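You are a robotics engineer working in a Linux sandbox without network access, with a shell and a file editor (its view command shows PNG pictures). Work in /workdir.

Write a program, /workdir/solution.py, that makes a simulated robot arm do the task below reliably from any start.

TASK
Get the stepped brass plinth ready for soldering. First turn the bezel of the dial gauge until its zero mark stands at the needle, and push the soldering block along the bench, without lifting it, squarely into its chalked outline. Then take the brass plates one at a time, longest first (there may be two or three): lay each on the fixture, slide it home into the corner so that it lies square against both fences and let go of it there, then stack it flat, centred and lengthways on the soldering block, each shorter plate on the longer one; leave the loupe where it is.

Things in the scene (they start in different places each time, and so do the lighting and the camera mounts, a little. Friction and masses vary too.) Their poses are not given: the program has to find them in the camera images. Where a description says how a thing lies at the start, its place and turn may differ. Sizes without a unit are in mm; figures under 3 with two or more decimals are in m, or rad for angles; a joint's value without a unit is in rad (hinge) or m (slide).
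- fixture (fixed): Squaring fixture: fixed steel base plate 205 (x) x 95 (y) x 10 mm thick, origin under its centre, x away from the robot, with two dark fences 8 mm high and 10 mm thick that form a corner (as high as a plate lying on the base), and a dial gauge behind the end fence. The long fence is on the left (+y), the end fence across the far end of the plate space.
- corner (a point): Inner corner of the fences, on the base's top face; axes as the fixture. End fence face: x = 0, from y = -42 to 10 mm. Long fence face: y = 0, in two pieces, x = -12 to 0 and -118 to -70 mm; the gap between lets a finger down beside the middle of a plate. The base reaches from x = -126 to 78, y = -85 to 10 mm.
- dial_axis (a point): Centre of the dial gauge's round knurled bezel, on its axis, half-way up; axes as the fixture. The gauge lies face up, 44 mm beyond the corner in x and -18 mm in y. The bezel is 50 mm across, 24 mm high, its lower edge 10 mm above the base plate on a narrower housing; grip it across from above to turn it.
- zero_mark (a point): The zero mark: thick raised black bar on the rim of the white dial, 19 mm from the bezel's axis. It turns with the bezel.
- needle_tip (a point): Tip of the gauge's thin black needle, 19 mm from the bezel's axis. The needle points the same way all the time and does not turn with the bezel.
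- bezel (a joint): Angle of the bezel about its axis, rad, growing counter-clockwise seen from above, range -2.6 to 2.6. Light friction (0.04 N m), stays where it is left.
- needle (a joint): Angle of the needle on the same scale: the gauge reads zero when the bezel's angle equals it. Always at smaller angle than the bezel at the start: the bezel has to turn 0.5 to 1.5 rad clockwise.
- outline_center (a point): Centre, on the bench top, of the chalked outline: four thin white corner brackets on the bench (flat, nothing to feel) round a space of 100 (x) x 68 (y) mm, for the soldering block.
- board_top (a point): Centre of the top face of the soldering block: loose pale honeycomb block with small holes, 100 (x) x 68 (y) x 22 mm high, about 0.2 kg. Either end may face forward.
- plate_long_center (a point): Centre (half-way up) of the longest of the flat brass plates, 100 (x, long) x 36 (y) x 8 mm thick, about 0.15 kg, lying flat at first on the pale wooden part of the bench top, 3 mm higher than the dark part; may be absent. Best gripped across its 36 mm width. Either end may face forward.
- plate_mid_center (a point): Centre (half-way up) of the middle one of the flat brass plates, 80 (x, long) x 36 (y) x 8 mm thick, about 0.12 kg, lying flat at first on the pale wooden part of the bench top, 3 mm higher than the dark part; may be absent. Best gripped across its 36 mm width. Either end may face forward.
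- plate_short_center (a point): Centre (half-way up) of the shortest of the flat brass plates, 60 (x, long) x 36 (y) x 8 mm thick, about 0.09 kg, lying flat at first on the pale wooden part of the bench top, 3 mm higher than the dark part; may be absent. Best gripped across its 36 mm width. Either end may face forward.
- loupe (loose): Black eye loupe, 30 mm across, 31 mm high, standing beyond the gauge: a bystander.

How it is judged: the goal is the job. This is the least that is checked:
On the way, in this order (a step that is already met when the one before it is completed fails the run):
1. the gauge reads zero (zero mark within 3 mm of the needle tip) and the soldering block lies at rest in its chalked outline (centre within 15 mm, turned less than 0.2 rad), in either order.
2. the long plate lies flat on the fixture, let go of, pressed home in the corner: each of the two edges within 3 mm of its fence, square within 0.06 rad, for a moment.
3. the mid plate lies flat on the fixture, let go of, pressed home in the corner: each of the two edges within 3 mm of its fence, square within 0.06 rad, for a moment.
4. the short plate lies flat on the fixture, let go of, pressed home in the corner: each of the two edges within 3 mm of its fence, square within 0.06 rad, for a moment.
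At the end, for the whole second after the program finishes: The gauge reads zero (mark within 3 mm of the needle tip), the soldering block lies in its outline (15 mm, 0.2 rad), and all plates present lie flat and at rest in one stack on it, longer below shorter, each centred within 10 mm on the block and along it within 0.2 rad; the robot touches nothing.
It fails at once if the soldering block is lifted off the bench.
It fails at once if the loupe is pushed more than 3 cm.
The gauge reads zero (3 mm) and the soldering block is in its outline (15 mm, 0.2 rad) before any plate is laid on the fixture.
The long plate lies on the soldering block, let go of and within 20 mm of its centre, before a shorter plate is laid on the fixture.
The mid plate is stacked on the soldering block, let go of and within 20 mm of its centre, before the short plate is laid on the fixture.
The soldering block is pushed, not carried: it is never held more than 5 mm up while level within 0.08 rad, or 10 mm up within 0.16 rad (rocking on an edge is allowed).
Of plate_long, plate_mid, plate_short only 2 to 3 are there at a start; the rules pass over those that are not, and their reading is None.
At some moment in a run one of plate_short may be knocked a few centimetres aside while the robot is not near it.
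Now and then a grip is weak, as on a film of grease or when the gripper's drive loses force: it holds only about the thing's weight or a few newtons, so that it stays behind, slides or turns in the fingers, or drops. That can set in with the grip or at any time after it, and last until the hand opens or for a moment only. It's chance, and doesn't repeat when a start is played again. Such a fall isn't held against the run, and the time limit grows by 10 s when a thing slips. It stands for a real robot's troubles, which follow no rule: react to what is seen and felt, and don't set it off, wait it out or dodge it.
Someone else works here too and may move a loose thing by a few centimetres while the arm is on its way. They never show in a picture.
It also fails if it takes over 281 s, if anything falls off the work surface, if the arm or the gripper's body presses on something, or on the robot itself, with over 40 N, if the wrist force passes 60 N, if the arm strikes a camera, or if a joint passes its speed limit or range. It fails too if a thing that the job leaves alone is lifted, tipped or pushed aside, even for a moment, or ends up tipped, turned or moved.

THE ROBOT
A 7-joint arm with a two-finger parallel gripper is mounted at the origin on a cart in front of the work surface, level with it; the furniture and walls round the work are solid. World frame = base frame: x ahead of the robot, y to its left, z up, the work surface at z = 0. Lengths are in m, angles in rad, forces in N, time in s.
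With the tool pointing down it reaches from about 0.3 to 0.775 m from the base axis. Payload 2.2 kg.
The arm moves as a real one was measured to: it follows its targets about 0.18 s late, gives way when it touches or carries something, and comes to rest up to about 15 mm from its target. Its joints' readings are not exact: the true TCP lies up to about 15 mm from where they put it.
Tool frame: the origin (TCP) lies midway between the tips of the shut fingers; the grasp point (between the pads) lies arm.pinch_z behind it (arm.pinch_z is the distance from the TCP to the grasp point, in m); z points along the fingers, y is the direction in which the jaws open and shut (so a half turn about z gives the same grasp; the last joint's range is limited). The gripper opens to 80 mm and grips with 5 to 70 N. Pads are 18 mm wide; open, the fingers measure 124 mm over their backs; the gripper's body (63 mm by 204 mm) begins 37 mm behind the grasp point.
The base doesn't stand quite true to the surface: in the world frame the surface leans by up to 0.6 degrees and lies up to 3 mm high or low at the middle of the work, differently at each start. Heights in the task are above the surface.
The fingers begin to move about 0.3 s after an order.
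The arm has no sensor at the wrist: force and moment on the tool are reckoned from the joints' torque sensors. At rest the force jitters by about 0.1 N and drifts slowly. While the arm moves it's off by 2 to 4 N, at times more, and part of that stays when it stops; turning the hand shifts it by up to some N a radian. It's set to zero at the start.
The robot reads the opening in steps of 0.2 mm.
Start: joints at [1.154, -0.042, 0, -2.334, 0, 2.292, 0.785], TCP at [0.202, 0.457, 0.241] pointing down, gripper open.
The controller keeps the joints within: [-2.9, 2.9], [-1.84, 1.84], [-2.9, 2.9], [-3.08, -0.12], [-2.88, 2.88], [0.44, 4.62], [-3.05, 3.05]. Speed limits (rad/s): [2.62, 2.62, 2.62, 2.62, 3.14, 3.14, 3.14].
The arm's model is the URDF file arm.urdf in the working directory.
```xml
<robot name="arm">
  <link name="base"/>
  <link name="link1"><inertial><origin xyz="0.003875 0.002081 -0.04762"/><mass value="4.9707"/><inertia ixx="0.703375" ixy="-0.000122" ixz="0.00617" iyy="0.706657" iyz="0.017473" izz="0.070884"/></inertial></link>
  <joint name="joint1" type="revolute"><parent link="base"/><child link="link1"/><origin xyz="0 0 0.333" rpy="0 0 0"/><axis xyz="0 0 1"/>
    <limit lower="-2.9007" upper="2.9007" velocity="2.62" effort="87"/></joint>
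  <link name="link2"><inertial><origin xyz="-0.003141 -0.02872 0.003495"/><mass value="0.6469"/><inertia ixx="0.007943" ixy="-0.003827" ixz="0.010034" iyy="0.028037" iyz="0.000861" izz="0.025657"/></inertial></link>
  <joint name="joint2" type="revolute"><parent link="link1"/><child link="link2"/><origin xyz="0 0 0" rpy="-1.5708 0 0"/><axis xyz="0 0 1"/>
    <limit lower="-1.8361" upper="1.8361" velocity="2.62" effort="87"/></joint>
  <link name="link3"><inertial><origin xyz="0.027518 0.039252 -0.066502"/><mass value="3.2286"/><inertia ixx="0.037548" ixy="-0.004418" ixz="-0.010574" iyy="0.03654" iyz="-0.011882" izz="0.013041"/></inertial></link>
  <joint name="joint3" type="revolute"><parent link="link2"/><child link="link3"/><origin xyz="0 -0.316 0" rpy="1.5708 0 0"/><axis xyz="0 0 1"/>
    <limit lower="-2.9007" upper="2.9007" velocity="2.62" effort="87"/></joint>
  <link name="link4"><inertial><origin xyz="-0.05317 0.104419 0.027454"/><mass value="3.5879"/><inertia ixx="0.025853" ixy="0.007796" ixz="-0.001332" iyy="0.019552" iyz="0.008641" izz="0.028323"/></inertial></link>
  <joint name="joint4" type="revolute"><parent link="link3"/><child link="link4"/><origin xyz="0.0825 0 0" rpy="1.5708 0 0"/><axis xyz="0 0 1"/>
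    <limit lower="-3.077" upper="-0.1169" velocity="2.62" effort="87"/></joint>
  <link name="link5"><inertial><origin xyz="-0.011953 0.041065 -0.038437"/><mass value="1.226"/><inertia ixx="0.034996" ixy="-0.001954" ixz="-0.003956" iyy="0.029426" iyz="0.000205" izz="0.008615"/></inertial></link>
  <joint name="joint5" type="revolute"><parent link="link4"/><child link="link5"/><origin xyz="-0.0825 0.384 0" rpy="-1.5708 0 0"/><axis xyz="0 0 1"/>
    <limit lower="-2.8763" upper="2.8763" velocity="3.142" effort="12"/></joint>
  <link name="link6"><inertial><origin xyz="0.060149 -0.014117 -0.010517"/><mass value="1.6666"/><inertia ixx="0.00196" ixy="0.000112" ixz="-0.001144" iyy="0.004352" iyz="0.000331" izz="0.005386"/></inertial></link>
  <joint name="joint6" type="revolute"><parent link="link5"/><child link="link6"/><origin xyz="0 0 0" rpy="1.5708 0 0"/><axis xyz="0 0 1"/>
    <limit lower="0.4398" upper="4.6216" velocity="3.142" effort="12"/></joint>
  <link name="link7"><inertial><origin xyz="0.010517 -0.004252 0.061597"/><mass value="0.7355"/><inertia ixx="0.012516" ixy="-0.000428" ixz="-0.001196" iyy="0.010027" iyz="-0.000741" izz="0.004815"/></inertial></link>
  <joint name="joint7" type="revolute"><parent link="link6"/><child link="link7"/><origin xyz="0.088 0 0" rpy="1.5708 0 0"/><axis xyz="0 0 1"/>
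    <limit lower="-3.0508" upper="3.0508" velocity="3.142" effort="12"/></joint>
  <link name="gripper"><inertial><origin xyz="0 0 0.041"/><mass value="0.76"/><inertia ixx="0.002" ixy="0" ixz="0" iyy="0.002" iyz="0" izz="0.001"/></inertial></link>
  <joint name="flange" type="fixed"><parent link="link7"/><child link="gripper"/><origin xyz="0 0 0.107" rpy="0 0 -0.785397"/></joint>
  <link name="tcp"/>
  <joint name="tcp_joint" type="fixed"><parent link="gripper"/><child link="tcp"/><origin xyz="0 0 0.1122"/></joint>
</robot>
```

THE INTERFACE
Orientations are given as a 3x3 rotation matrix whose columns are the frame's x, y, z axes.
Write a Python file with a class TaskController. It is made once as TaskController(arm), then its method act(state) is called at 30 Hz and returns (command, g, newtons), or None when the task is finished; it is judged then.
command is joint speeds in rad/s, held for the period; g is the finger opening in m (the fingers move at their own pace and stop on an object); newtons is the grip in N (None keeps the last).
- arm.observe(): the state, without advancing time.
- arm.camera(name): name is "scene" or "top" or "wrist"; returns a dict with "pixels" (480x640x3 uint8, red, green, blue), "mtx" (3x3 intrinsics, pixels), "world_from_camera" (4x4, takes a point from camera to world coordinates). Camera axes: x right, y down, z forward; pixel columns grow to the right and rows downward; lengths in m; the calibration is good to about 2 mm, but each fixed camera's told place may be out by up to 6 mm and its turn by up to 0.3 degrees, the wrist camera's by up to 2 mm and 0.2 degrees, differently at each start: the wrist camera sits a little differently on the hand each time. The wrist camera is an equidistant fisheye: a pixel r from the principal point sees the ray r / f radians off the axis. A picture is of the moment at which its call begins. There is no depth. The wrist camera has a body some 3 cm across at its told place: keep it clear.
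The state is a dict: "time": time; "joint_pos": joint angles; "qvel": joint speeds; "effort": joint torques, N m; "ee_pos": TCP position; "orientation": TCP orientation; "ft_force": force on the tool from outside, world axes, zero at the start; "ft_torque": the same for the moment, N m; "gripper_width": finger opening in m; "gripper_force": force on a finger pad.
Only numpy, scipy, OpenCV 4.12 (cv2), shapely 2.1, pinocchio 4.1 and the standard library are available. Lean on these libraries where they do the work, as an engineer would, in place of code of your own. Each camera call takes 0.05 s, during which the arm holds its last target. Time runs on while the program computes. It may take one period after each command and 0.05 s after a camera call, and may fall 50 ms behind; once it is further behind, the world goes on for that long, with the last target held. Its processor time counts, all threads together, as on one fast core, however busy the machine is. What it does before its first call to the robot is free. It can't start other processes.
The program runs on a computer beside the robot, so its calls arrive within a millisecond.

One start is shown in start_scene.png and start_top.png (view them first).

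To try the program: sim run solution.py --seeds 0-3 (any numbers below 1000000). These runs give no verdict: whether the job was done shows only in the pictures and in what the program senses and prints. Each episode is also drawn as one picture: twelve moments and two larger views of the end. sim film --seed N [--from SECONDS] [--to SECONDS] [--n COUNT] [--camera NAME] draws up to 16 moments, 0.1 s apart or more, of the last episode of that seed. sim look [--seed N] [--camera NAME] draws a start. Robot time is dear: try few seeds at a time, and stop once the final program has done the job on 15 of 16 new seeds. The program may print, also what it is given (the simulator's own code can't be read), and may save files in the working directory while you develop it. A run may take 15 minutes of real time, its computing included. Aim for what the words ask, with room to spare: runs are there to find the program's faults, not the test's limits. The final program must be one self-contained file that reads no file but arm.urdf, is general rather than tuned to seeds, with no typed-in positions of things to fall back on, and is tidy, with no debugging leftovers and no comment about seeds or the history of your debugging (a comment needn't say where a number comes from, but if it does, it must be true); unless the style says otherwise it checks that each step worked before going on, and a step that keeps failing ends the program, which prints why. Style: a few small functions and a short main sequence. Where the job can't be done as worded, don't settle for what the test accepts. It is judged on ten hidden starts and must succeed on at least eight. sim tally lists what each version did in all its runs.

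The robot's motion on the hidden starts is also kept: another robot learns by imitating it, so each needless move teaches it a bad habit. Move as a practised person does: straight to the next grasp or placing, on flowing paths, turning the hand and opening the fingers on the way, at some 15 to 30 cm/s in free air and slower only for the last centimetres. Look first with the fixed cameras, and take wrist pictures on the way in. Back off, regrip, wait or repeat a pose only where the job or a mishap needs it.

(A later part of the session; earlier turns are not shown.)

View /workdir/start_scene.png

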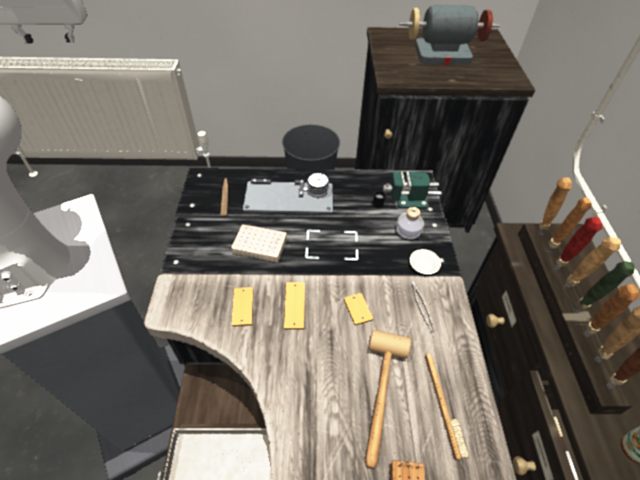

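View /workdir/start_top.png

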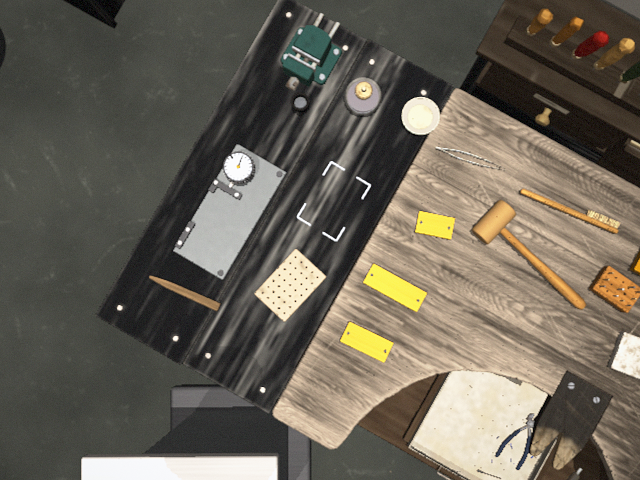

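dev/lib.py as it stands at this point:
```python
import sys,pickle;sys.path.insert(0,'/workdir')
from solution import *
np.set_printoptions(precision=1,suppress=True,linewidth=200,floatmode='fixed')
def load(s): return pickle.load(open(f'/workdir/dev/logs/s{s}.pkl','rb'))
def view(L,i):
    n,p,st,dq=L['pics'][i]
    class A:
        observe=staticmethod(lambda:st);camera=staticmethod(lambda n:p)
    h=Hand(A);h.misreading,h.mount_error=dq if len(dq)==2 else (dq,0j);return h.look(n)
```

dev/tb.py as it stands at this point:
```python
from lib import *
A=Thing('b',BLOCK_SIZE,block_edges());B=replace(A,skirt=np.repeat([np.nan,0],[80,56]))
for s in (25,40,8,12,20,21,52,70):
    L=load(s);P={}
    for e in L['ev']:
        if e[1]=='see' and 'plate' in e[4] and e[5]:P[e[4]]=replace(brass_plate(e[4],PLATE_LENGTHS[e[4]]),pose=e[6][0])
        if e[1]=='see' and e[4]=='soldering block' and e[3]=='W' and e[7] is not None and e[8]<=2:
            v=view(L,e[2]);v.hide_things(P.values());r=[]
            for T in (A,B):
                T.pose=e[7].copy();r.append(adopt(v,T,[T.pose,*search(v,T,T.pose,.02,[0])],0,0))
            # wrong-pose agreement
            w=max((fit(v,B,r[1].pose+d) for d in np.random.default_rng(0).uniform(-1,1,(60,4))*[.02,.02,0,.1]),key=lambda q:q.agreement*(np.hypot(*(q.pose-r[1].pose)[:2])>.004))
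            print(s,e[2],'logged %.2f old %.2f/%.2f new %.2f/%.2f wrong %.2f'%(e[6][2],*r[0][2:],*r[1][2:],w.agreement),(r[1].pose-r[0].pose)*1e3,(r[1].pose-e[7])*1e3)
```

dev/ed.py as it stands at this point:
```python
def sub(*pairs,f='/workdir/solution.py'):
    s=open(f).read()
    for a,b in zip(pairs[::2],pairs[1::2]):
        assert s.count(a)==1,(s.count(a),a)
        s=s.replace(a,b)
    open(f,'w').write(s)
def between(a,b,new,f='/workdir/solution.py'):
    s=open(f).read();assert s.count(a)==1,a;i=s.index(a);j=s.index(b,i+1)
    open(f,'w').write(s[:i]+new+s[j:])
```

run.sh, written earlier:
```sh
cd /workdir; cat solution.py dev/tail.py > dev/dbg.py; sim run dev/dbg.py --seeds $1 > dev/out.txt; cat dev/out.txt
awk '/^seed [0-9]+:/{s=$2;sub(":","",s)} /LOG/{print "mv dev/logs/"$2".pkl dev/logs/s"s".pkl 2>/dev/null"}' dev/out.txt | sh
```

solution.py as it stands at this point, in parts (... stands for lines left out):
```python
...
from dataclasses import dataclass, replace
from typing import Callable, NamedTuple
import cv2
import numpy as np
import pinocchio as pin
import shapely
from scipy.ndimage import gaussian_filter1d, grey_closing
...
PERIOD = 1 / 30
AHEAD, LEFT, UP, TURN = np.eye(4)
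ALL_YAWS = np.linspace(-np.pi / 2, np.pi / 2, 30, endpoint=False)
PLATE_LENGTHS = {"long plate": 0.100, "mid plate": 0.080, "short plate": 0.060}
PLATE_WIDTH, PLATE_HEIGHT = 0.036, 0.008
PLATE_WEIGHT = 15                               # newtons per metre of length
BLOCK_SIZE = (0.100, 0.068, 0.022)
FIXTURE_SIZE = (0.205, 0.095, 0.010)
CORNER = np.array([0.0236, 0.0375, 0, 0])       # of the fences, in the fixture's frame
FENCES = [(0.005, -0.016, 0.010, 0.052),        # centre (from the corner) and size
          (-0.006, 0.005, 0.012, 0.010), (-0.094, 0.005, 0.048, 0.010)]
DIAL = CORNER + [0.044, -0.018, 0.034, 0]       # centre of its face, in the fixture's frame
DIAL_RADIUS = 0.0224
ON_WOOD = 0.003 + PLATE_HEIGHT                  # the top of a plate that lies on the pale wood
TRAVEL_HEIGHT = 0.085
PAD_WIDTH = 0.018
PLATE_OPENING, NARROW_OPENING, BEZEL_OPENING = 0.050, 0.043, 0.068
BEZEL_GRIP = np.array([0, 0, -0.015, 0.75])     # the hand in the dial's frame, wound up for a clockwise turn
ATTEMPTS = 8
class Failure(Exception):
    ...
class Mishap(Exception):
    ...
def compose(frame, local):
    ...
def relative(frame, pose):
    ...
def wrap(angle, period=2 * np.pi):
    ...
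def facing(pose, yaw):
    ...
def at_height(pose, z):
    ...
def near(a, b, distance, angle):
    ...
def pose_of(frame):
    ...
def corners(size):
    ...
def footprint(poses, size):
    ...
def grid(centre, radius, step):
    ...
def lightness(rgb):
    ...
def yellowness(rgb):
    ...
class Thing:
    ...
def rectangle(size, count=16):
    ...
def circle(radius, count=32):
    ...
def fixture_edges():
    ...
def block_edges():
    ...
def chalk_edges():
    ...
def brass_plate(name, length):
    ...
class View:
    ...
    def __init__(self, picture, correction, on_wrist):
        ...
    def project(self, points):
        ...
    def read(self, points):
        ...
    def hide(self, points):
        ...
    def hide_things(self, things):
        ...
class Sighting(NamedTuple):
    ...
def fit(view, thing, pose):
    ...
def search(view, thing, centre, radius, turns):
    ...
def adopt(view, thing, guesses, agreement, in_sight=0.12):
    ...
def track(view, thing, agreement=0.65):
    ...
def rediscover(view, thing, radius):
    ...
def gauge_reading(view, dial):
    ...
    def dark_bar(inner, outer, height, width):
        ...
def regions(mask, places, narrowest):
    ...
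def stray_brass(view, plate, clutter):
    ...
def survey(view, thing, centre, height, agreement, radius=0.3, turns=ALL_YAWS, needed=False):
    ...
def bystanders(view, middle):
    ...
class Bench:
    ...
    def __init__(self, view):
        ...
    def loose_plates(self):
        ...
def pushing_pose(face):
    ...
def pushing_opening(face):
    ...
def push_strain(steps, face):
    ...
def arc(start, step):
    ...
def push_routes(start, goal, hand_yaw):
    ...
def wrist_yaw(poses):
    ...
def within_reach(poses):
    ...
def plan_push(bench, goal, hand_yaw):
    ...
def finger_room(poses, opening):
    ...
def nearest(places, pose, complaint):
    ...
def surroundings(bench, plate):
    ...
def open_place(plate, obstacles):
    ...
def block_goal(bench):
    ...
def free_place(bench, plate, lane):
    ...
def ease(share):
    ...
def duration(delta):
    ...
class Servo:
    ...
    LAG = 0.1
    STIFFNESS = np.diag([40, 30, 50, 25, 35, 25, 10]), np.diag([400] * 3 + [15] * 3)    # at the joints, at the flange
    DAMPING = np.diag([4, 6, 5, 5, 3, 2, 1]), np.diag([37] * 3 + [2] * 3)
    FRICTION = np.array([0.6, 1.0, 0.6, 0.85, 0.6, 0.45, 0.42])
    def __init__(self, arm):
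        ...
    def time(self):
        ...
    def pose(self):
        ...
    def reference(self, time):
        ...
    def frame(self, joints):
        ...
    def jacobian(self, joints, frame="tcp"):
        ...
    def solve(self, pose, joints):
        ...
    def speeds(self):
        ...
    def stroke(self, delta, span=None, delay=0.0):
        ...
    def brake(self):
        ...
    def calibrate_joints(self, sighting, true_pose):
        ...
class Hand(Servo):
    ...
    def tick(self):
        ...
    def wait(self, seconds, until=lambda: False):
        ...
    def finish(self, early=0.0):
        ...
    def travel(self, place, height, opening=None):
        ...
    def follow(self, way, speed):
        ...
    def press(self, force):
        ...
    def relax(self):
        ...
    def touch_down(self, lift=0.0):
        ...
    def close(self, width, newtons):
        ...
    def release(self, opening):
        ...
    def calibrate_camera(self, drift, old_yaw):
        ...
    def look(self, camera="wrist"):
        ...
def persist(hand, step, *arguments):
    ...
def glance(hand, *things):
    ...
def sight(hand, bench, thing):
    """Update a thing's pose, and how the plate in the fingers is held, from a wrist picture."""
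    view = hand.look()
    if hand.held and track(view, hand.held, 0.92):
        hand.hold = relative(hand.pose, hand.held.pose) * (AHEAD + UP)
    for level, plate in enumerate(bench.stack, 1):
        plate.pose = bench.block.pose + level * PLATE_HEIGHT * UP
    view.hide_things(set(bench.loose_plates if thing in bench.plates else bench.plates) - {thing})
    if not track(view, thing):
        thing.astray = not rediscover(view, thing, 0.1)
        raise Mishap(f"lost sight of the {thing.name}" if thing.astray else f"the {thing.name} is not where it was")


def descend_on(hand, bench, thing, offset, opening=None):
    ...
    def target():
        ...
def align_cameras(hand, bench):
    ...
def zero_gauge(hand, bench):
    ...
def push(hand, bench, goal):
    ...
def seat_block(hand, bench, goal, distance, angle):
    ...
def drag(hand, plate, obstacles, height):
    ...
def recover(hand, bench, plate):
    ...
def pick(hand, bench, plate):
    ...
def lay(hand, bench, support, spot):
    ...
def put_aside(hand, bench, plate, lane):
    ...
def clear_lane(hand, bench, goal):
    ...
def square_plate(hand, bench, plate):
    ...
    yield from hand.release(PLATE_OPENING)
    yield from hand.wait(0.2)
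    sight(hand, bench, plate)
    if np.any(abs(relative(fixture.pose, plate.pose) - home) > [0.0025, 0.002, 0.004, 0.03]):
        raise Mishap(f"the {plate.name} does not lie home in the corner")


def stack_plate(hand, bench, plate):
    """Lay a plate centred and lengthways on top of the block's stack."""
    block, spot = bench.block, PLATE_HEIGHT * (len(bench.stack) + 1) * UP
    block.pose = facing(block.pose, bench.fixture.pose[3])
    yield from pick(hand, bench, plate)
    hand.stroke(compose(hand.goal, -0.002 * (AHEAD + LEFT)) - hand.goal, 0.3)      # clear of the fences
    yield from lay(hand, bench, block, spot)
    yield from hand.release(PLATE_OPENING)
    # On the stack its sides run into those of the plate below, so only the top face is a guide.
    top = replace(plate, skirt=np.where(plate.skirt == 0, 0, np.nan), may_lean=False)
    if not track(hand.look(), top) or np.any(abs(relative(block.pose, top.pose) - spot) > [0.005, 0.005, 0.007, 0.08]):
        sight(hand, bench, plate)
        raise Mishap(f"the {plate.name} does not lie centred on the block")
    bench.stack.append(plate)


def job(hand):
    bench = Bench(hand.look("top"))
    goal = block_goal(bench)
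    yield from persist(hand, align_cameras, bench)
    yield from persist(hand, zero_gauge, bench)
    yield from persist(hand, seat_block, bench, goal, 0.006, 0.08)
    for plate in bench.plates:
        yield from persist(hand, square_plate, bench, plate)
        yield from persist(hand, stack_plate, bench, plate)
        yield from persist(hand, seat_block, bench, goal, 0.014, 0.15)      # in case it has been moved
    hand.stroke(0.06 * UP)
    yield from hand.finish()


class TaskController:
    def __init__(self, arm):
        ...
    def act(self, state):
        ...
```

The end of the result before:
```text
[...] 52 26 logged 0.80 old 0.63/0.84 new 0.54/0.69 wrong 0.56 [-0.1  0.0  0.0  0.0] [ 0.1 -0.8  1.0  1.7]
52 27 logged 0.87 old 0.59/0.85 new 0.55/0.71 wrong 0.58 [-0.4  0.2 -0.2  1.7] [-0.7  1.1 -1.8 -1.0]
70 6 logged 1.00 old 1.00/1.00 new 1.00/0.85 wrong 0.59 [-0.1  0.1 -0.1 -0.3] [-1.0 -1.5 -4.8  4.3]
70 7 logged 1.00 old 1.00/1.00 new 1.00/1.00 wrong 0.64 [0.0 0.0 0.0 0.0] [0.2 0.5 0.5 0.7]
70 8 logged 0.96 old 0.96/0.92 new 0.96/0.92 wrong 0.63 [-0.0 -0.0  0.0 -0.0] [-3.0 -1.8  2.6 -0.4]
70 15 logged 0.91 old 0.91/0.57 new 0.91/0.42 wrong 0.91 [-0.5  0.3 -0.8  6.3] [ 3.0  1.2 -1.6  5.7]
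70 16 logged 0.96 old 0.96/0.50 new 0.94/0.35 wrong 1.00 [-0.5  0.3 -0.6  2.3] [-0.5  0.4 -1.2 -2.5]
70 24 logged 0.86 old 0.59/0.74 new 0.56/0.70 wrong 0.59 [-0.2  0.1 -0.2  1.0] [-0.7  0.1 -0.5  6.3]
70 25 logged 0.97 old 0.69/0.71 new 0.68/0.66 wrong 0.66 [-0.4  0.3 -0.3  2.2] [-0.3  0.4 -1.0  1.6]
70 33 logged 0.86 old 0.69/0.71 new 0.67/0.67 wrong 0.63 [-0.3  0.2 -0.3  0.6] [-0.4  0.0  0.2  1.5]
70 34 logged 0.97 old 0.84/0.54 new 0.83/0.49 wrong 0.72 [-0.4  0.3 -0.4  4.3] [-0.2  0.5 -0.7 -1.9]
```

```bash
cd /workdir/dev; cat > tb.py <<'E'
from lib import *
A=Thing('b',BLOCK_SIZE,block_edges());B=replace(A,skirt=np.r_[np.tile([0,.0215],40),np.zeros(56)])
C=replace(A,skirt=np.r_[np.full(80,.0215),np.zeros(56)])
for s in (25,40,8,12,20,21,52,70):
    L=load(s);stack=[];held=None;cur=None
    for e in L['ev']:
        if e[1]=='>>' and 'stack_plate' in str(e):
            n=[k for k in PLATE_LENGTHS if k in str(e)][0]
            if cur and cur!=n:stack.append(cur)
            cur=n
        if e[1]=='see' and 'plate' in e[4]:held=(e[2],replace(brass_plate(e[4],PLATE_LENGTHS[e[4]]),pose=e[6][0] if e[5] else e[7]))
        if e[1]=='see' and e[4]=='soldering block' and e[3]=='W' and e[7] is not None and e[8]<=2:
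            v=view(L,e[2]);P=[replace(brass_plate(n,PLATE_LENGTHS[n]),pose=e[7]+.008*k*UP) for k,n in enumerate(stack,1)]
            v.hide_things(P+([held[1]] if held[0]==e[2] else []));o='';r=[]
            for T in (A,B,C):
                T.pose=e[7].copy();q=adopt(v,T,[T.pose,*search(v,T,T.pose,.02,[0])],0,0);r.append(q)
                w=max((fit(v,T,q.pose+d) for d in np.random.default_rng(0).uniform(-1,1,(60,4))*[.02,.02,0,.1]),key=lambda z:z.agreement*(np.hypot(*(z.pose-q.pose)[:2])>.004))
                o+=' | %.2f/%.2f w%.2f'%(*q[2:],w.agreement)
            print(s,e[2],'S' if cur else 'P','log %.2f'%e[6][2],o,(r[1].pose-r[0].pose)*1e3)
E
cd ..; python3 dev/show.py 25 ev | grep '>>' | tail -5; python3 dev/tb.py;  python3 dev/show.py 40 p 12 22 23 24 35 36
```

View /workdir/m.png

```text
28.92 >> square_plate long plate
36.22 >> stack_plate long plate
38.35 >> stack_plate long plate
40.47 >> square_plate mid plate
49.20 >> stack_plate mid plate
25 18 P log 0.96  | 0.96/1.00 w0.72 | 0.96/1.00 w0.72 | 0.96/1.00 w0.72 [0.0 0.0 0.0 0.0]
25 19 P log 1.00  | 1.00/0.85 w0.81 | 1.00/0.85 w0.81 | 1.00/0.85 w0.81 [0.0 0.0 0.0 0.0]
25 20 P log 1.00  | 1.00/0.66 w0.79 | 1.00/0.66 w0.79 | 1.00/0.66 w0.79 [0.0 0.0 0.0 0.0]
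25 27 S log 0.73  | 0.73/0.58 w0.80 | 0.75/0.58 w0.68 | 0.72/0.59 w0.65 [ 0.0 -0.0 -0.0 -2.0]
25 28 S log 0.65  | 0.65/0.46 w0.85 | 0.66/0.48 w0.85 | 0.71/0.49 w0.80 [ 0.3 -0.2  0.1 -0.3]
25 29 S log 0.69  | 0.69/0.48 w0.83 | 0.69/0.48 w0.79 | 0.72/0.48 w0.83 [ 0.3 -0.2  0.3 -1.1]
25 30 S log 0.71  | 0.71/0.46 w0.81 | 0.66/0.46 w0.81 | 0.66/0.46 w0.81 [ 0.0 -0.0  0.1 -0.4]
25 38 S log 0.89  | 0.89/0.54 w0.88 | 0.90/0.53 w0.88 | 0.90/0.53 w0.90 [ 0.0 -0.0  0.1 -0.4]
25 39 S log 0.88  | 0.88/0.43 w0.83 | 0.78/0.48 w0.84 | 0.76/0.53 w0.86 [ 0.0 -0.0  0.0 -0.4]
40 6 P log 0.82  | 0.82/1.00 w0.54 | 0.83/1.00 w0.49 | 0.79/1.00 w0.56 [-0.1  0.0 -0.1 -0.0]
40 7 P log 0.90  | 0.90/1.00 w0.59 | 0.90/1.00 w0.59 | 0.90/1.00 w0.59 [0.0 0.0 0.0 0.0]
40 8 P log 0.98  | 0.98/0.83 w0.69 | 0.98/0.83 w0.68 | 0.96/0.83 w0.69 [ 0.0  0.0  0.0 -0.0]
40 10 P log 0.96  | 0.96/1.00 w0.62 | 0.96/1.00 w0.62 | 0.96/1.00 w0.62 [0.0 0.0 0.0 0.0]
40 11 P log 0.96  | 0.96/1.00 w0.62 | 0.96/1.00 w0.62 | 0.96/1.00 w0.62 [0.0 0.0 0.0 0.0]
40 12 P log 1.00  | 1.00/0.81 w0.67 | 1.00/0.81 w0.67 | 1.00/0.81 w0.67 [-0.0 -0.0  0.0 -0.8]
40 22 S log 0.65  | 0.65/0.48 w0.68 | 0.62/0.48 w0.68 | 0.63/0.48 w0.62 [ 0.3 -0.1  0.9  3.5]
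40 23 S log 0.72  | 0.72/0.42 w1.00 | 0.67/0.42 w0.77 | 0.67/0.42 w0.79 [ 0.0 -0.0  0.0  0.1]
40 24 S log 0.71  | 0.71/0.41 w0.76 | 0.68/0.41 w0.81 | 0.62/0.41 w0.76 [ 0.1 -0.1  0.2  0.5]
40 35 S log 0.71  | 0.71/0.46 w0.72 | 0.60/0.50 w0.69 | 0.59/0.54 w0.68 [ 0.2 -0.1  0.2 -0.2]
40 36 S log 0.91  | 0.91/0.43 w0.82 | 0.91/0.42 w0.84 | 0.88/0.42 w0.86 [-0.1  0.0 -0.1  0.7]
8 5 P log 0.85  | 0.85/1.00 w0.56 | 0.85/1.00 w0.56 | 0.85/1.00 w0.56 [0.0 0.0 0.0 0.0]
8 6 P log 1.00  | 1.00/0.85 w0.81 | 1.00/0.85 w0.81 | 1.00/0.85 w0.81 [0.0 0.0 0.0 0.0]
8 7 P log 1.00  | 1.00/0.67 w0.79 | 1.00/0.67 w0.79 | 1.00/0.67 w0.79 [0.0 0.0 0.0 0.0]
8 8 P log 0.93  | 0.93/1.00 w0.60 | 0.93/1.00 w0.60 | 0.93/1.00 w0.60 [0.0 0.0 0.0 0.0]
8 9 P log 1.00  | 1.00/1.00 w0.62 | 1.00/1.00 w0.62 | 1.00/1.00 w0.62 [0.0 0.0 0.0 0.0]
8 10 P log 1.00  | 1.00/0.86 w0.62 | 1.00/0.86 w0.62 | 1.00/0.86 w0.61 [ 0.0  0.0 -0.0  0.3]
8 16 S log 0.76  | 0.76/0.62 w0.51 | 0.71/0.62 w0.51 | 0.67/0.62 w0.44 [ 0.2 -0.1  0.1  2.1]
8 17 S log 0.95  | 0.95/0.46 w0.85 | 0.85/0.46 w0.77 | 0.79/0.46 w0.77 [ 0.1 -0.1 -0.0 -0.1]
8 24 S log 0.70  | 0.70/0.58 w0.58 | 0.70/0.58 w0.62 | 0.68/0.57 w0.60 [ 0.1 -0.0  0.0  0.3]
8 25 S log 0.97  | 0.97/0.46 w0.83 | 0.95/0.45 w0.87 | 0.93/0.44 w0.89 [-0.1  0.0 -0.1  1.1]
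8 33 S log 0.66  | 0.73/0.60 w0.65 | 0.69/0.60 w0.59 | 0.72/0.60 w0.58 [ 0.0 -0.0  0.0  0.9]
8 34 S log 0.89  | 0.90/0.49 w0.83 | 0.89/0.48 w0.83 | 0.82/0.48 w0.84 [-0.1  0.1 -0.1  0.6]
12 8 P log 0.93  | 0.93/1.00 w0.62 | 0.89/1.00 w0.63 | 0.85/1.00 w0.56 [ 0.0 -0.0  0.1  0.2]
12 9 P log 0.99  | 0.99/1.00 w0.62 | 0.99/1.00 w0.62 | 0.99/1.00 w0.62 [0.0 0.0 0.0 0.0]
12 10 P log 1.00  | 1.00/0.92 w0.63 | 1.00/0.92 w0.63 | 1.00/0.92 w0.63 [ 0.0 -0.0 -0.0  0.2]
12 16 S log 0.82  | 0.82/0.60 w0.58 | 0.78/0.60 w0.56 | 0.72/0.60 w0.55 [ 0.1 -0.0  0.2  2.3]
12 17 S log 0.94  | 0.94/0.48 w0.83 | 0.89/0.48 w0.83 | 0.85/0.49 w0.83 [ 0.1 -0.0  0.1  0.1]
12 24 S log 0.85  | 0.84/0.57 w0.70 | 0.82/0.57 w0.71 | 0.83/0.56 w0.72 [-0.1 -0.0 -0.2  0.9]
12 25 S log 0.97  | 0.97/0.44 w0.85 | 0.89/0.49 w0.87 | 0.82/0.54 w0.89 [ 0.0 -0.1  0.0  0.7]
12 33 S log 0.81  | 0.79/0.56 w0.75 | 0.81/0.57 w0.74 | 0.80/0.56 w0.75 [-0.0  0.0  0.0  1.3]
12 34 S log 0.97  | 0.99/0.49 w0.87 | 0.96/0.49 w0.87 | 0.97/0.48 w0.88 [-0.0  0.0 -0.1  1.4]
20 6 P log 0.95  | 0.95/1.00 w0.62 | 0.95/1.00 w0.63 | 0.93/1.00 w0.65 [ 0.0 -0.0  0.0 -0.1]
20 7 P log 1.00  | 1.00/1.00 w0.65 | 1.00/1.00 w0.65 | 1.00/1.00 w0.65 [0.0 0.0 0.0 0.0]
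20 8 P log 0.96  | 0.96/0.85 w0.64 | 0.96/0.85 w0.65 | 0.96/0.85 w0.64 [0.0 0.0 0.0 0.0]
20 10 P log 1.00  | 1.00/0.85 w0.81 | 1.00/0.85 w0.81 | 1.00/0.85 w0.81 [0.0 0.0 0.0 0.0]
20 11 P log 1.00  | 1.00/0.84 w0.80 | 1.00/0.84 w0.80 | 1.00/0.84 w0.80 [0.0 0.0 0.0 0.0]
20 12 P log 0.98  | 0.98/0.64 w0.77 | 0.98/0.64 w0.77 | 0.98/0.64 w0.77 [0.0 0.0 0.0 0.0]
20 23 S log 0.89  | 0.89/0.52 w0.69 | 0.82/0.52 w0.69 | 0.73/0.52 w0.57 [ 0.0 -0.0  0.1  1.4]
20 24 S log 1.00  | 1.00/0.44 w0.84 | 0.95/0.44 w0.84 | 0.88/0.44 w0.80 [ 0.0 -0.1  0.1  1.5]
20 32 S log 0.87  | 0.87/0.49 w0.81 | 0.85/0.49 w0.83 | 0.80/0.49 w0.83 [-0.1  0.1 -0.1 -0.0]
20 33 S log 1.00  | 1.00/0.42 w0.84 | 1.00/0.42 w0.84 | 0.91/0.40 w0.83 [-0.1  0.0 -0.1  0.7]
20 41 S log 0.93  | 0.93/0.52 w0.88 | 0.90/0.57 w0.86 | 0.86/0.62 w0.88 [ 0.0 -0.0  0.0  0.2]
20 42 S log 0.96  | 0.96/0.40 w0.81 | 0.87/0.44 w0.81 | 0.81/0.49 w0.83 [ 0.1 -0.1  0.1  0.9]
21 8 P log 0.95  | 0.95/1.00 w0.63 | 0.95/1.00 w0.63 | 0.95/1.00 w0.63 [0.0 0.0 0.0 0.0]
21 9 P log 0.99  | 0.99/1.00 w0.62 | 0.99/1.00 w0.62 | 0.99/1.00 w0.62 [0.0 0.0 0.0 0.0]
21 10 P log 0.98  | 0.98/0.90 w0.67 | 0.98/0.90 w0.68 | 0.98/0.90 w0.67 [0.0 0.0 0.0 0.0]
21 11 P log 1.00  | 1.00/0.87 w0.81 | 1.00/0.87 w0.81 | 1.00/0.87 w0.81 [0.0 0.0 0.0 0.0]
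21 12 P log 1.00  | 1.00/0.84 w0.80 | 1.00/0.84 w0.80 | 1.00/0.84 w0.80 [0.0 0.0 0.0 0.0]
21 13 P log 1.00  | 1.00/0.64 w0.82 | 1.00/0.64 w0.82 | 1.00/0.64 w0.82 [0.0 0.0 0.0 0.0]
21 19 S log 0.80  | 0.80/0.59 w0.54 | 0.76/0.59 w0.52 | 0.72/0.59 w0.51 [ 0.1 -0.0  0.2  0.5]
21 20 S log 0.98  | 0.98/0.48 w0.89 | 0.95/0.48 w0.86 | 0.88/0.48 w0.86 [ 0.0 -0.0 -0.2  0.3]
21 27 S log 0.91  | 0.87/0.55 w0.72 | 0.85/0.55 w0.72 | 0.85/0.54 w0.73 [-0.0  0.0 -0.0 -0.3]
21 28 S log 1.00  | 0.97/0.44 w0.85 | 0.94/0.46 w0.87 | 0.91/0.47 w0.86 [ 0.0 -0.0  0.1  0.1]
21 36 S log 0.81  | 0.83/0.55 w0.74 | 0.80/0.54 w0.74 | 0.81/0.54 w0.75 [-0.1  0.1 -0.1  1.5]
21 37 S log 0.95  | 0.92/0.49 w0.85 | 0.91/0.49 w0.87 | 0.95/0.48 w0.89 [-0.1  0.0 -0.0 -0.0]
52 6 P log 0.35  | 0.35/0.86 w0.85 | 0.35/0.86 w0.85 | 0.35/0.86 w0.85 [0.0 0.0 0.0 0.0]
52 8 P log 0.91  | 0.91/0.85 w0.71 | 0.91/0.85 w0.71 | 0.91/0.85 w0.71 [0.0 0.0 0.0 0.0]
52 9 P log 0.99  | 0.99/0.85 w0.83 | 0.99/0.85 w0.83 | 0.99/0.85 w0.83 [0.0 0.0 0.0 0.0]
52 10 P log 1.00  | 1.00/0.70 w0.81 | 1.00/0.70 w0.81 | 1.00/0.70 w0.81 [0.0 0.0 0.0 0.0]
52 17 S log 0.83  | 0.83/0.57 w0.56 | 0.77/0.57 w0.59 | 0.68/0.57 w0.59 [-0.0 -0.0 -0.1  0.4]
52 18 S log 0.85  | 0.85/0.54 w0.58 | 0.75/0.54 w0.53 | 0.64/0.54 w0.54 [0.1 0.0 0.1 0.6]
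52 26 S log 0.80  | 0.81/0.62 w0.71 | 0.74/0.62 w0.75 | 0.64/0.62 w0.75 [ 0.0 -0.0 -0.0  0.1]
52 27 S log 0.87  | 0.83/0.60 w0.80 | 0.77/0.60 w0.83 | 0.71/0.60 w0.85 [ 0.0  0.0  0.0 -1.4]
70 6 P log 1.00  | 1.00/1.00 w0.65 | 1.00/1.00 w0.64 | 0.99/1.00 w0.66 [-0.0  0.0  0.0 -0.4]
70 7 P log 1.00  | 1.00/1.00 w0.64 | 1.00/1.00 w0.64 | 1.00/1.00 w0.64 [0.0 0.0 0.0 0.0]
70 8 P log 0.96  | 0.96/0.92 w0.63 | 0.96/0.92 w0.64 | 0.96/0.92 w0.64 [0.0 0.0 0.0 0.1]
70 15 S log 0.91  | 0.91/0.57 w0.68 | 0.90/0.57 w0.61 | 0.87/0.57 w0.54 [ 0.1 -0.1  0.1 -2.4]
70 16 S log 0.96  | 0.96/0.50 w0.84 | 0.93/0.50 w0.87 | 0.93/0.50 w0.62 [ 0.1 -0.1  0.3 -2.2]
70 24 S log 0.86  | 0.86/0.51 w0.80 | 0.82/0.50 w0.82 | 0.85/0.53 w0.82 [-0.1  0.0 -0.1  1.5]
70 25 S log 0.97  | 0.97/0.46 w0.84 | 0.94/0.50 w0.85 | 0.95/0.55 w0.87 [ 0.2 -0.1  0.2 -1.7]
70 33 S log 0.86  | 0.86/0.57 w0.83 | 0.85/0.55 w0.84 | 0.87/0.55 w0.84 [-0.1  0.0 -0.0 -0.6]
70 34 S log 0.97  | 0.97/0.49 w0.85 | 0.96/0.53 w0.87 | 0.93/0.56 w0.87 [ 0.2 -0.1  0.0 -1.4]
```

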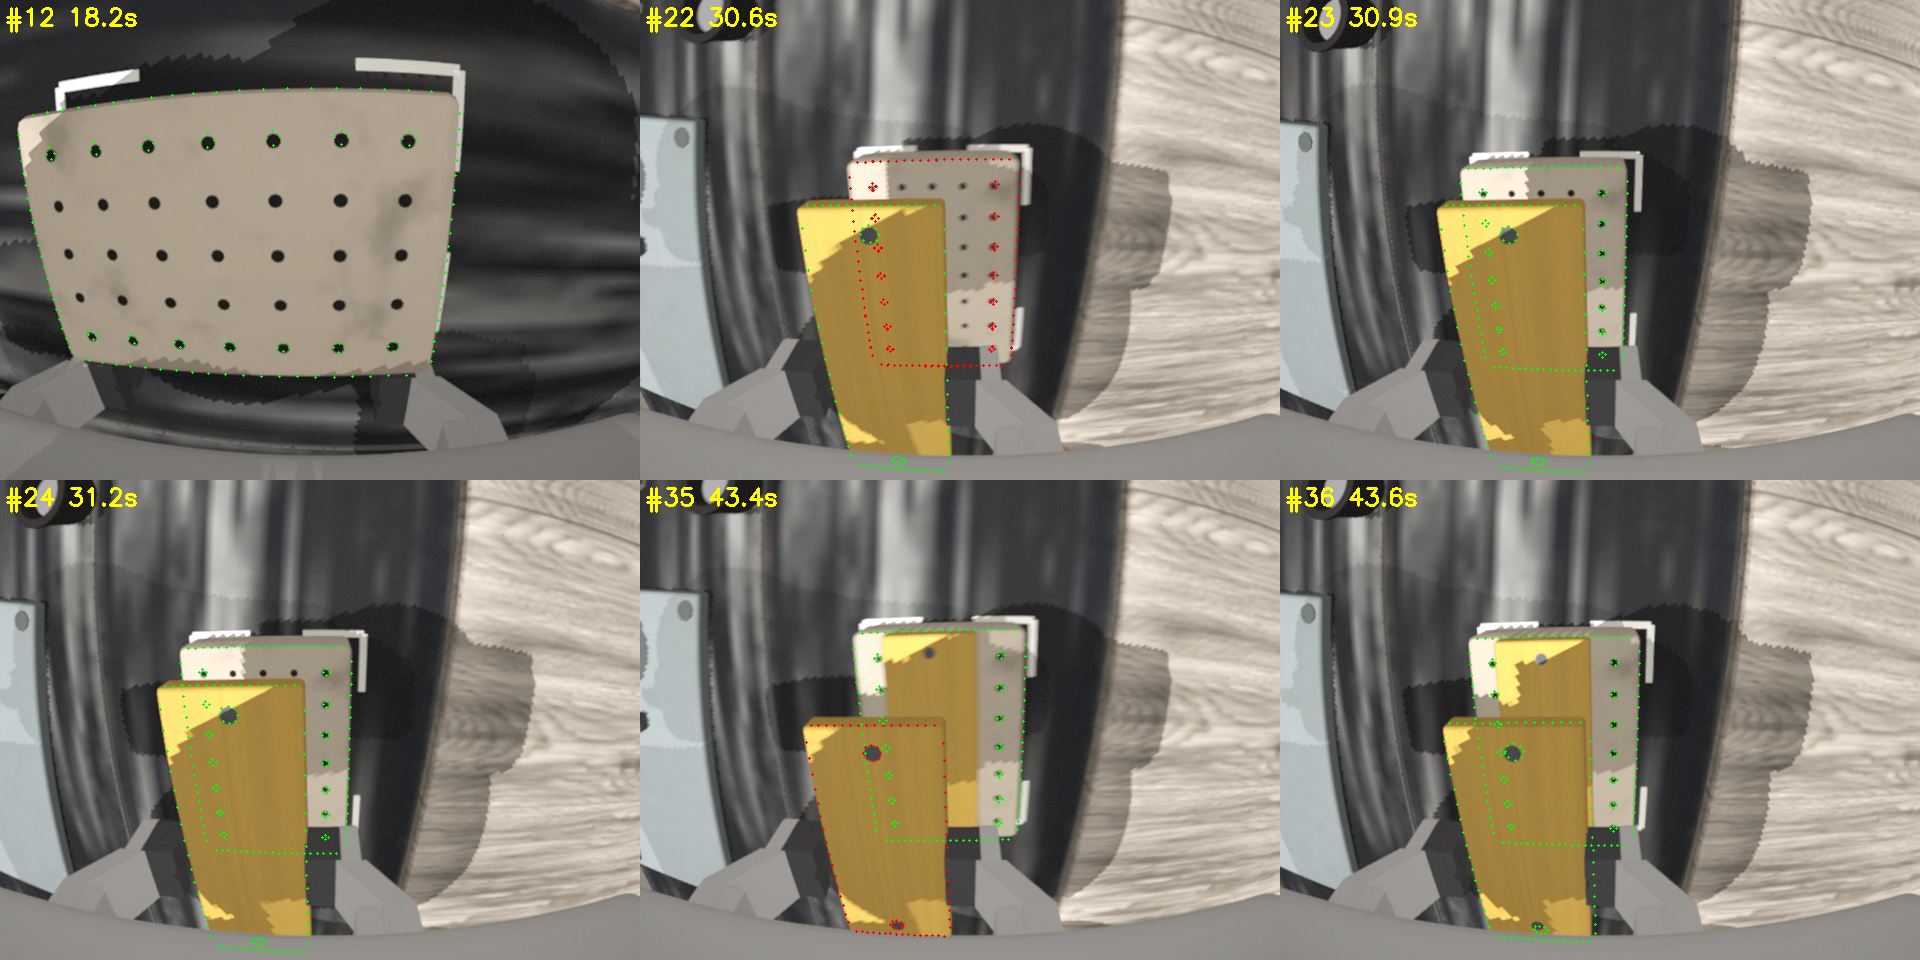

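```bash
cd /workdir/dev; python3 - <<'E'
from ed import *
sub('''    if not track(view, thing):
        thing.astray''','''    # So little shows past a held plate that a search might settle one row of holes off: try the expected pose first.
    if not (hand.held and adopt(view, thing, [thing.pose], 0.57) or track(view, thing)):
        thing.astray''')
E
cd ..; awk 'length>120' solution.py; tail -15 solution.py; cat dev/inject.py dev/tail.py; sh dev/run.sh 25,71,72; python3 dev/show.py 25,71,72 res
```

```text
    yield from hand.finish()


class TaskController:
    def __init__(self, arm):
        self.hand = Hand(arm)
        self.commands = job(self.hand)

    def act(self, state):
        self.hand.state = state
        try:
            return next(self.commands, None)
        except Failure as failure:
            print(f"Stopped: {failure}")
            return None

_TC2=TaskController
class TaskController(_TC2):
    n=0;t0=None;at=None;rng=None;done=set()
    def act(s,st):
        r=super().act(st);h=s.hand
        if s.rng is None: s.rng=np.random.default_rng(_z.crc32(_L['pics'][0][1]['world_from_camera'].tobytes()));s.done=set()
        if h.held and s.t0 is None:
            s.t0=h.time;k=[e for e in _L['ev'] if e[1]=='>>'][-1][2:];s.at=None
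            if k not in s.done: s.done.add(k);s.at=s.rng.uniform(0,2.0 if k[0]=='square_plate' else 1.6);_ev('INJECT',k,round(s.at+.3,2))
        if not h.held: s.t0=None
        if r and s.t0 and s.at is not None and 0<h.time-s.t0-s.at<.14: return r[0],.042,r[2]
        return r

# ---- development logging
import pickle as _pk, sys as _sys, zlib as _z
np.set_printoptions(precision=1,suppress=True,linewidth=200,floatmode='fixed')
_L=dict(ticks=[],pics=[],ev=[]);_H=[]
def _ev(*a): _L['ev'].append((_H[0].time,)+a)
_adopt=adopt
def adopt(view,thing,guesses,*a,**k):
    b=thing.pose;_F.clear();r=_adopt(view,thing,guesses,*a,**k)
    s=r or max(_F,key=lambda s:(s.agreement-.6)*s.in_sight**.5)
    _ev('see',len(_L['pics'])-1,'W' if view.on_wrist else 'T',thing.name,bool(r),tuple(s),b,len(guesses));return r
_F=[];_fit=fit
def fit(*a,**k): r=_fit(*a,**k);_F.append(r);return r
_gr=gauge_reading
def gauge_reading(*a): r=_gr(*a);_ev('gauge',len(_L['pics'])-1,round(float(r),3));return r
_pp=plan_push
def plan_push(b,g,*a): r=_pp(b,g,*a);_ev('plan',r[0],r[1][0]*1e3,r[1][-1]*1e3,'goal',g*1e3);return r
def _wrapstep(n):
    f=globals()[n]
    def g(hand,bench,*a):
        _ev('>>',n,*[x.name for x in a if isinstance(x,Thing)])
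        try: r=yield from f(hand,bench,*a)
        except Mishap as m: _ev('!!',str(m));raise
        finally:
            if n=='square_plate': _ev('RES home',(relative(bench.fixture.pose,a[0].pose)-CORNER-[-a[0].size[0]/2,-.018,.008,0])*1e3)
            if n=='stack_plate': _s=[e for e in _L['ev'] if e[1]=='see'][-1][6];_ev('RES stack',relative(bench.block.pose,_s[0])*1e3,'%.2f %.2f'%_s[2:])
            if n=='zero_gauge': _ev('RES mount',np.round(hand.mount_error*1e3,1))
            if n=='push': _ev('RES block',relative(facing(bench.outline.pose,bench.block.pose[3]),bench.block.pose)*1e3)
        return r
    globals()[n]=g
for _n in('zero_gauge','push','put_aside','square_plate','stack_plate'):_wrapstep(_n)
class _Arm:
    def __init__(s,a): s.a=a;s.st=None
    def observe(s): s.st=s.a.observe();return s.st
    def camera(s,n):
        p=s.a.camera(n);_L['pics'].append((n,p if len(_L['pics'])<64 else dict(p,pixels=_L['pics'][0][1]['pixels']),s.st,(_H[0].misreading.copy(),_H[0].mount_error)));return p
_TC=TaskController
class TaskController(_TC):
    def __init__(s,arm): super().__init__(_Arm(arm));_H[:]=[s.hand];[v.clear() for v in _L.values()]
    def act(s,st):
        try: r=super().act(st)
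        except Exception:
            import traceback;print(traceback.format_exc());r=None
        h=s.hand;_L['ticks'].append((st['time'],h.pose,h.reference(h.time-.1),st['ft_force'],st['gripper_width'],st['gripper_force'],h.opening,st['qvel'],None if r is None else r[0]))
        if r is None or np.linalg.norm(st['ft_force'])>40:
            if r is None: h.arm.camera('scene');h.arm.camera('wrist')
            n='%08x'%_z.crc32(_L['pics'][0][1]['world_from_camera'].tobytes());_pk.dump(_L,open(f'dev/logs/{n}.pkl','wb'));print('LOG',n)
        return r
seed 25: ran (36.8 s, 0.72 s of it while the program computed)
  peaks (forces smoothed over 0.04 s; joint_speed as a share of its limit): {'wrist_N': 13.72, 'joint_speed': 0.47}
  printed:
    LOG 373c72ee
seed 71: ran (50.91 s, 0.78 s of it while the program computed)
  peaks (forces smoothed over 0.04 s; joint_speed as a share of its limit): {'wrist_N': 10.63, 'joint_speed': 0.59}; upsets: ['solder_board was moved 26 mm at 2.9 s']
  printed:
    LOG 09b5590b
seed 72: ran (44.22 s, 0.63 s of it while the program computed)
  peaks (forces smoothed over 0.04 s; joint_speed as a share of its limit): {'wrist_N': 14.48, 'joint_speed': 0.61}; upsets: ['solder_board was moved 23 mm at 2.8 s']
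  printed:
    LOG d61387ff
seed 25 drawn, picture: /workdir/pics/film_25_25.png
seed 71 drawn, picture: /workdir/pics/film_25_71.png
seed 72 drawn, picture: /workdir/pics/film_25_72.png
3 run
== seed 25
4.46 gauge 2 1.134
6.97 gauge 3 0.0
7.56 gauge 4 -0.009
12.38 RES block [ 0.2  0.9 23.9  3.2]
19.68 RES home [-0.7 -0.3  0.9 -2.6]
21.82   #16 W soldering block ok  [ 567.1 -248.5   22.7 -584.3] d [-0.2 -0.1  0.4  0.3] slope [-0.2 -0.0] 0.69 0.46 n1
23.03 RES stack [-0.3  0.4  8.4  3.6] 1.00 0.19
31.67 RES home [-0.5 -0.2  0.7 -3.9]
34.65 RES stack [-1.9 -0.2 16.8  3.4] 1.00 0.17
== seed 71
4.44 gauge 2 0.96
6.79 gauge 3 0.0
7.38 gauge 4 -0.009
13.71 RES block [ 0.1  1.2 21.5 -1.9]
22.01 RES home [ 0.5  0.5 -0.2 -1.9]
25.59 RES stack [-1.0 -0.6  7.4 -3.8] 1.00 0.25
33.79 RES home [ 0.5  0.3 -0.1 -3.9]
37.21 RES stack [-1.8 -1.1 17.2  0.3] 1.00 0.26
45.31 RES home [ 0.8  0.3 -0.1 -4.2]
48.76 RES stack [-2.6 -0.8 24.1 -7.7] 1.00 0.28
== seed 72
4.40 gauge 2 0.777
6.62 gauge 3 0.009
7.20 gauge 4 0.0
18.60 RES block [ 0.7  0.3 21.0  2.6]
26.93 RES home [-1.1 -0.1 -1.2 -0.5]
28.98   #19 W soldering block ok  [ 565.3 -268.7   21.4 -412.7] d [-0.8 -0.6  0.3 -1.2] slope [-0.3 -0.0] 0.67 0.51 n1
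29.30   #20 W soldering block ok  [ 564.8 -268.6   21.4 -411.8] d [-0.5  0.1 -0.0  1.0] slope [-0.2 -0.1] 0.62 0.45 n1
30.55 RES stack [-0.6  1.2  7.4  1.2] 1.00 0.19
38.68 RES home [-1.1  0.1 -0.8 -1.5]
42.07 RES stack [-2.4  1.3 15.7  1.0] 1.00 0.17
```

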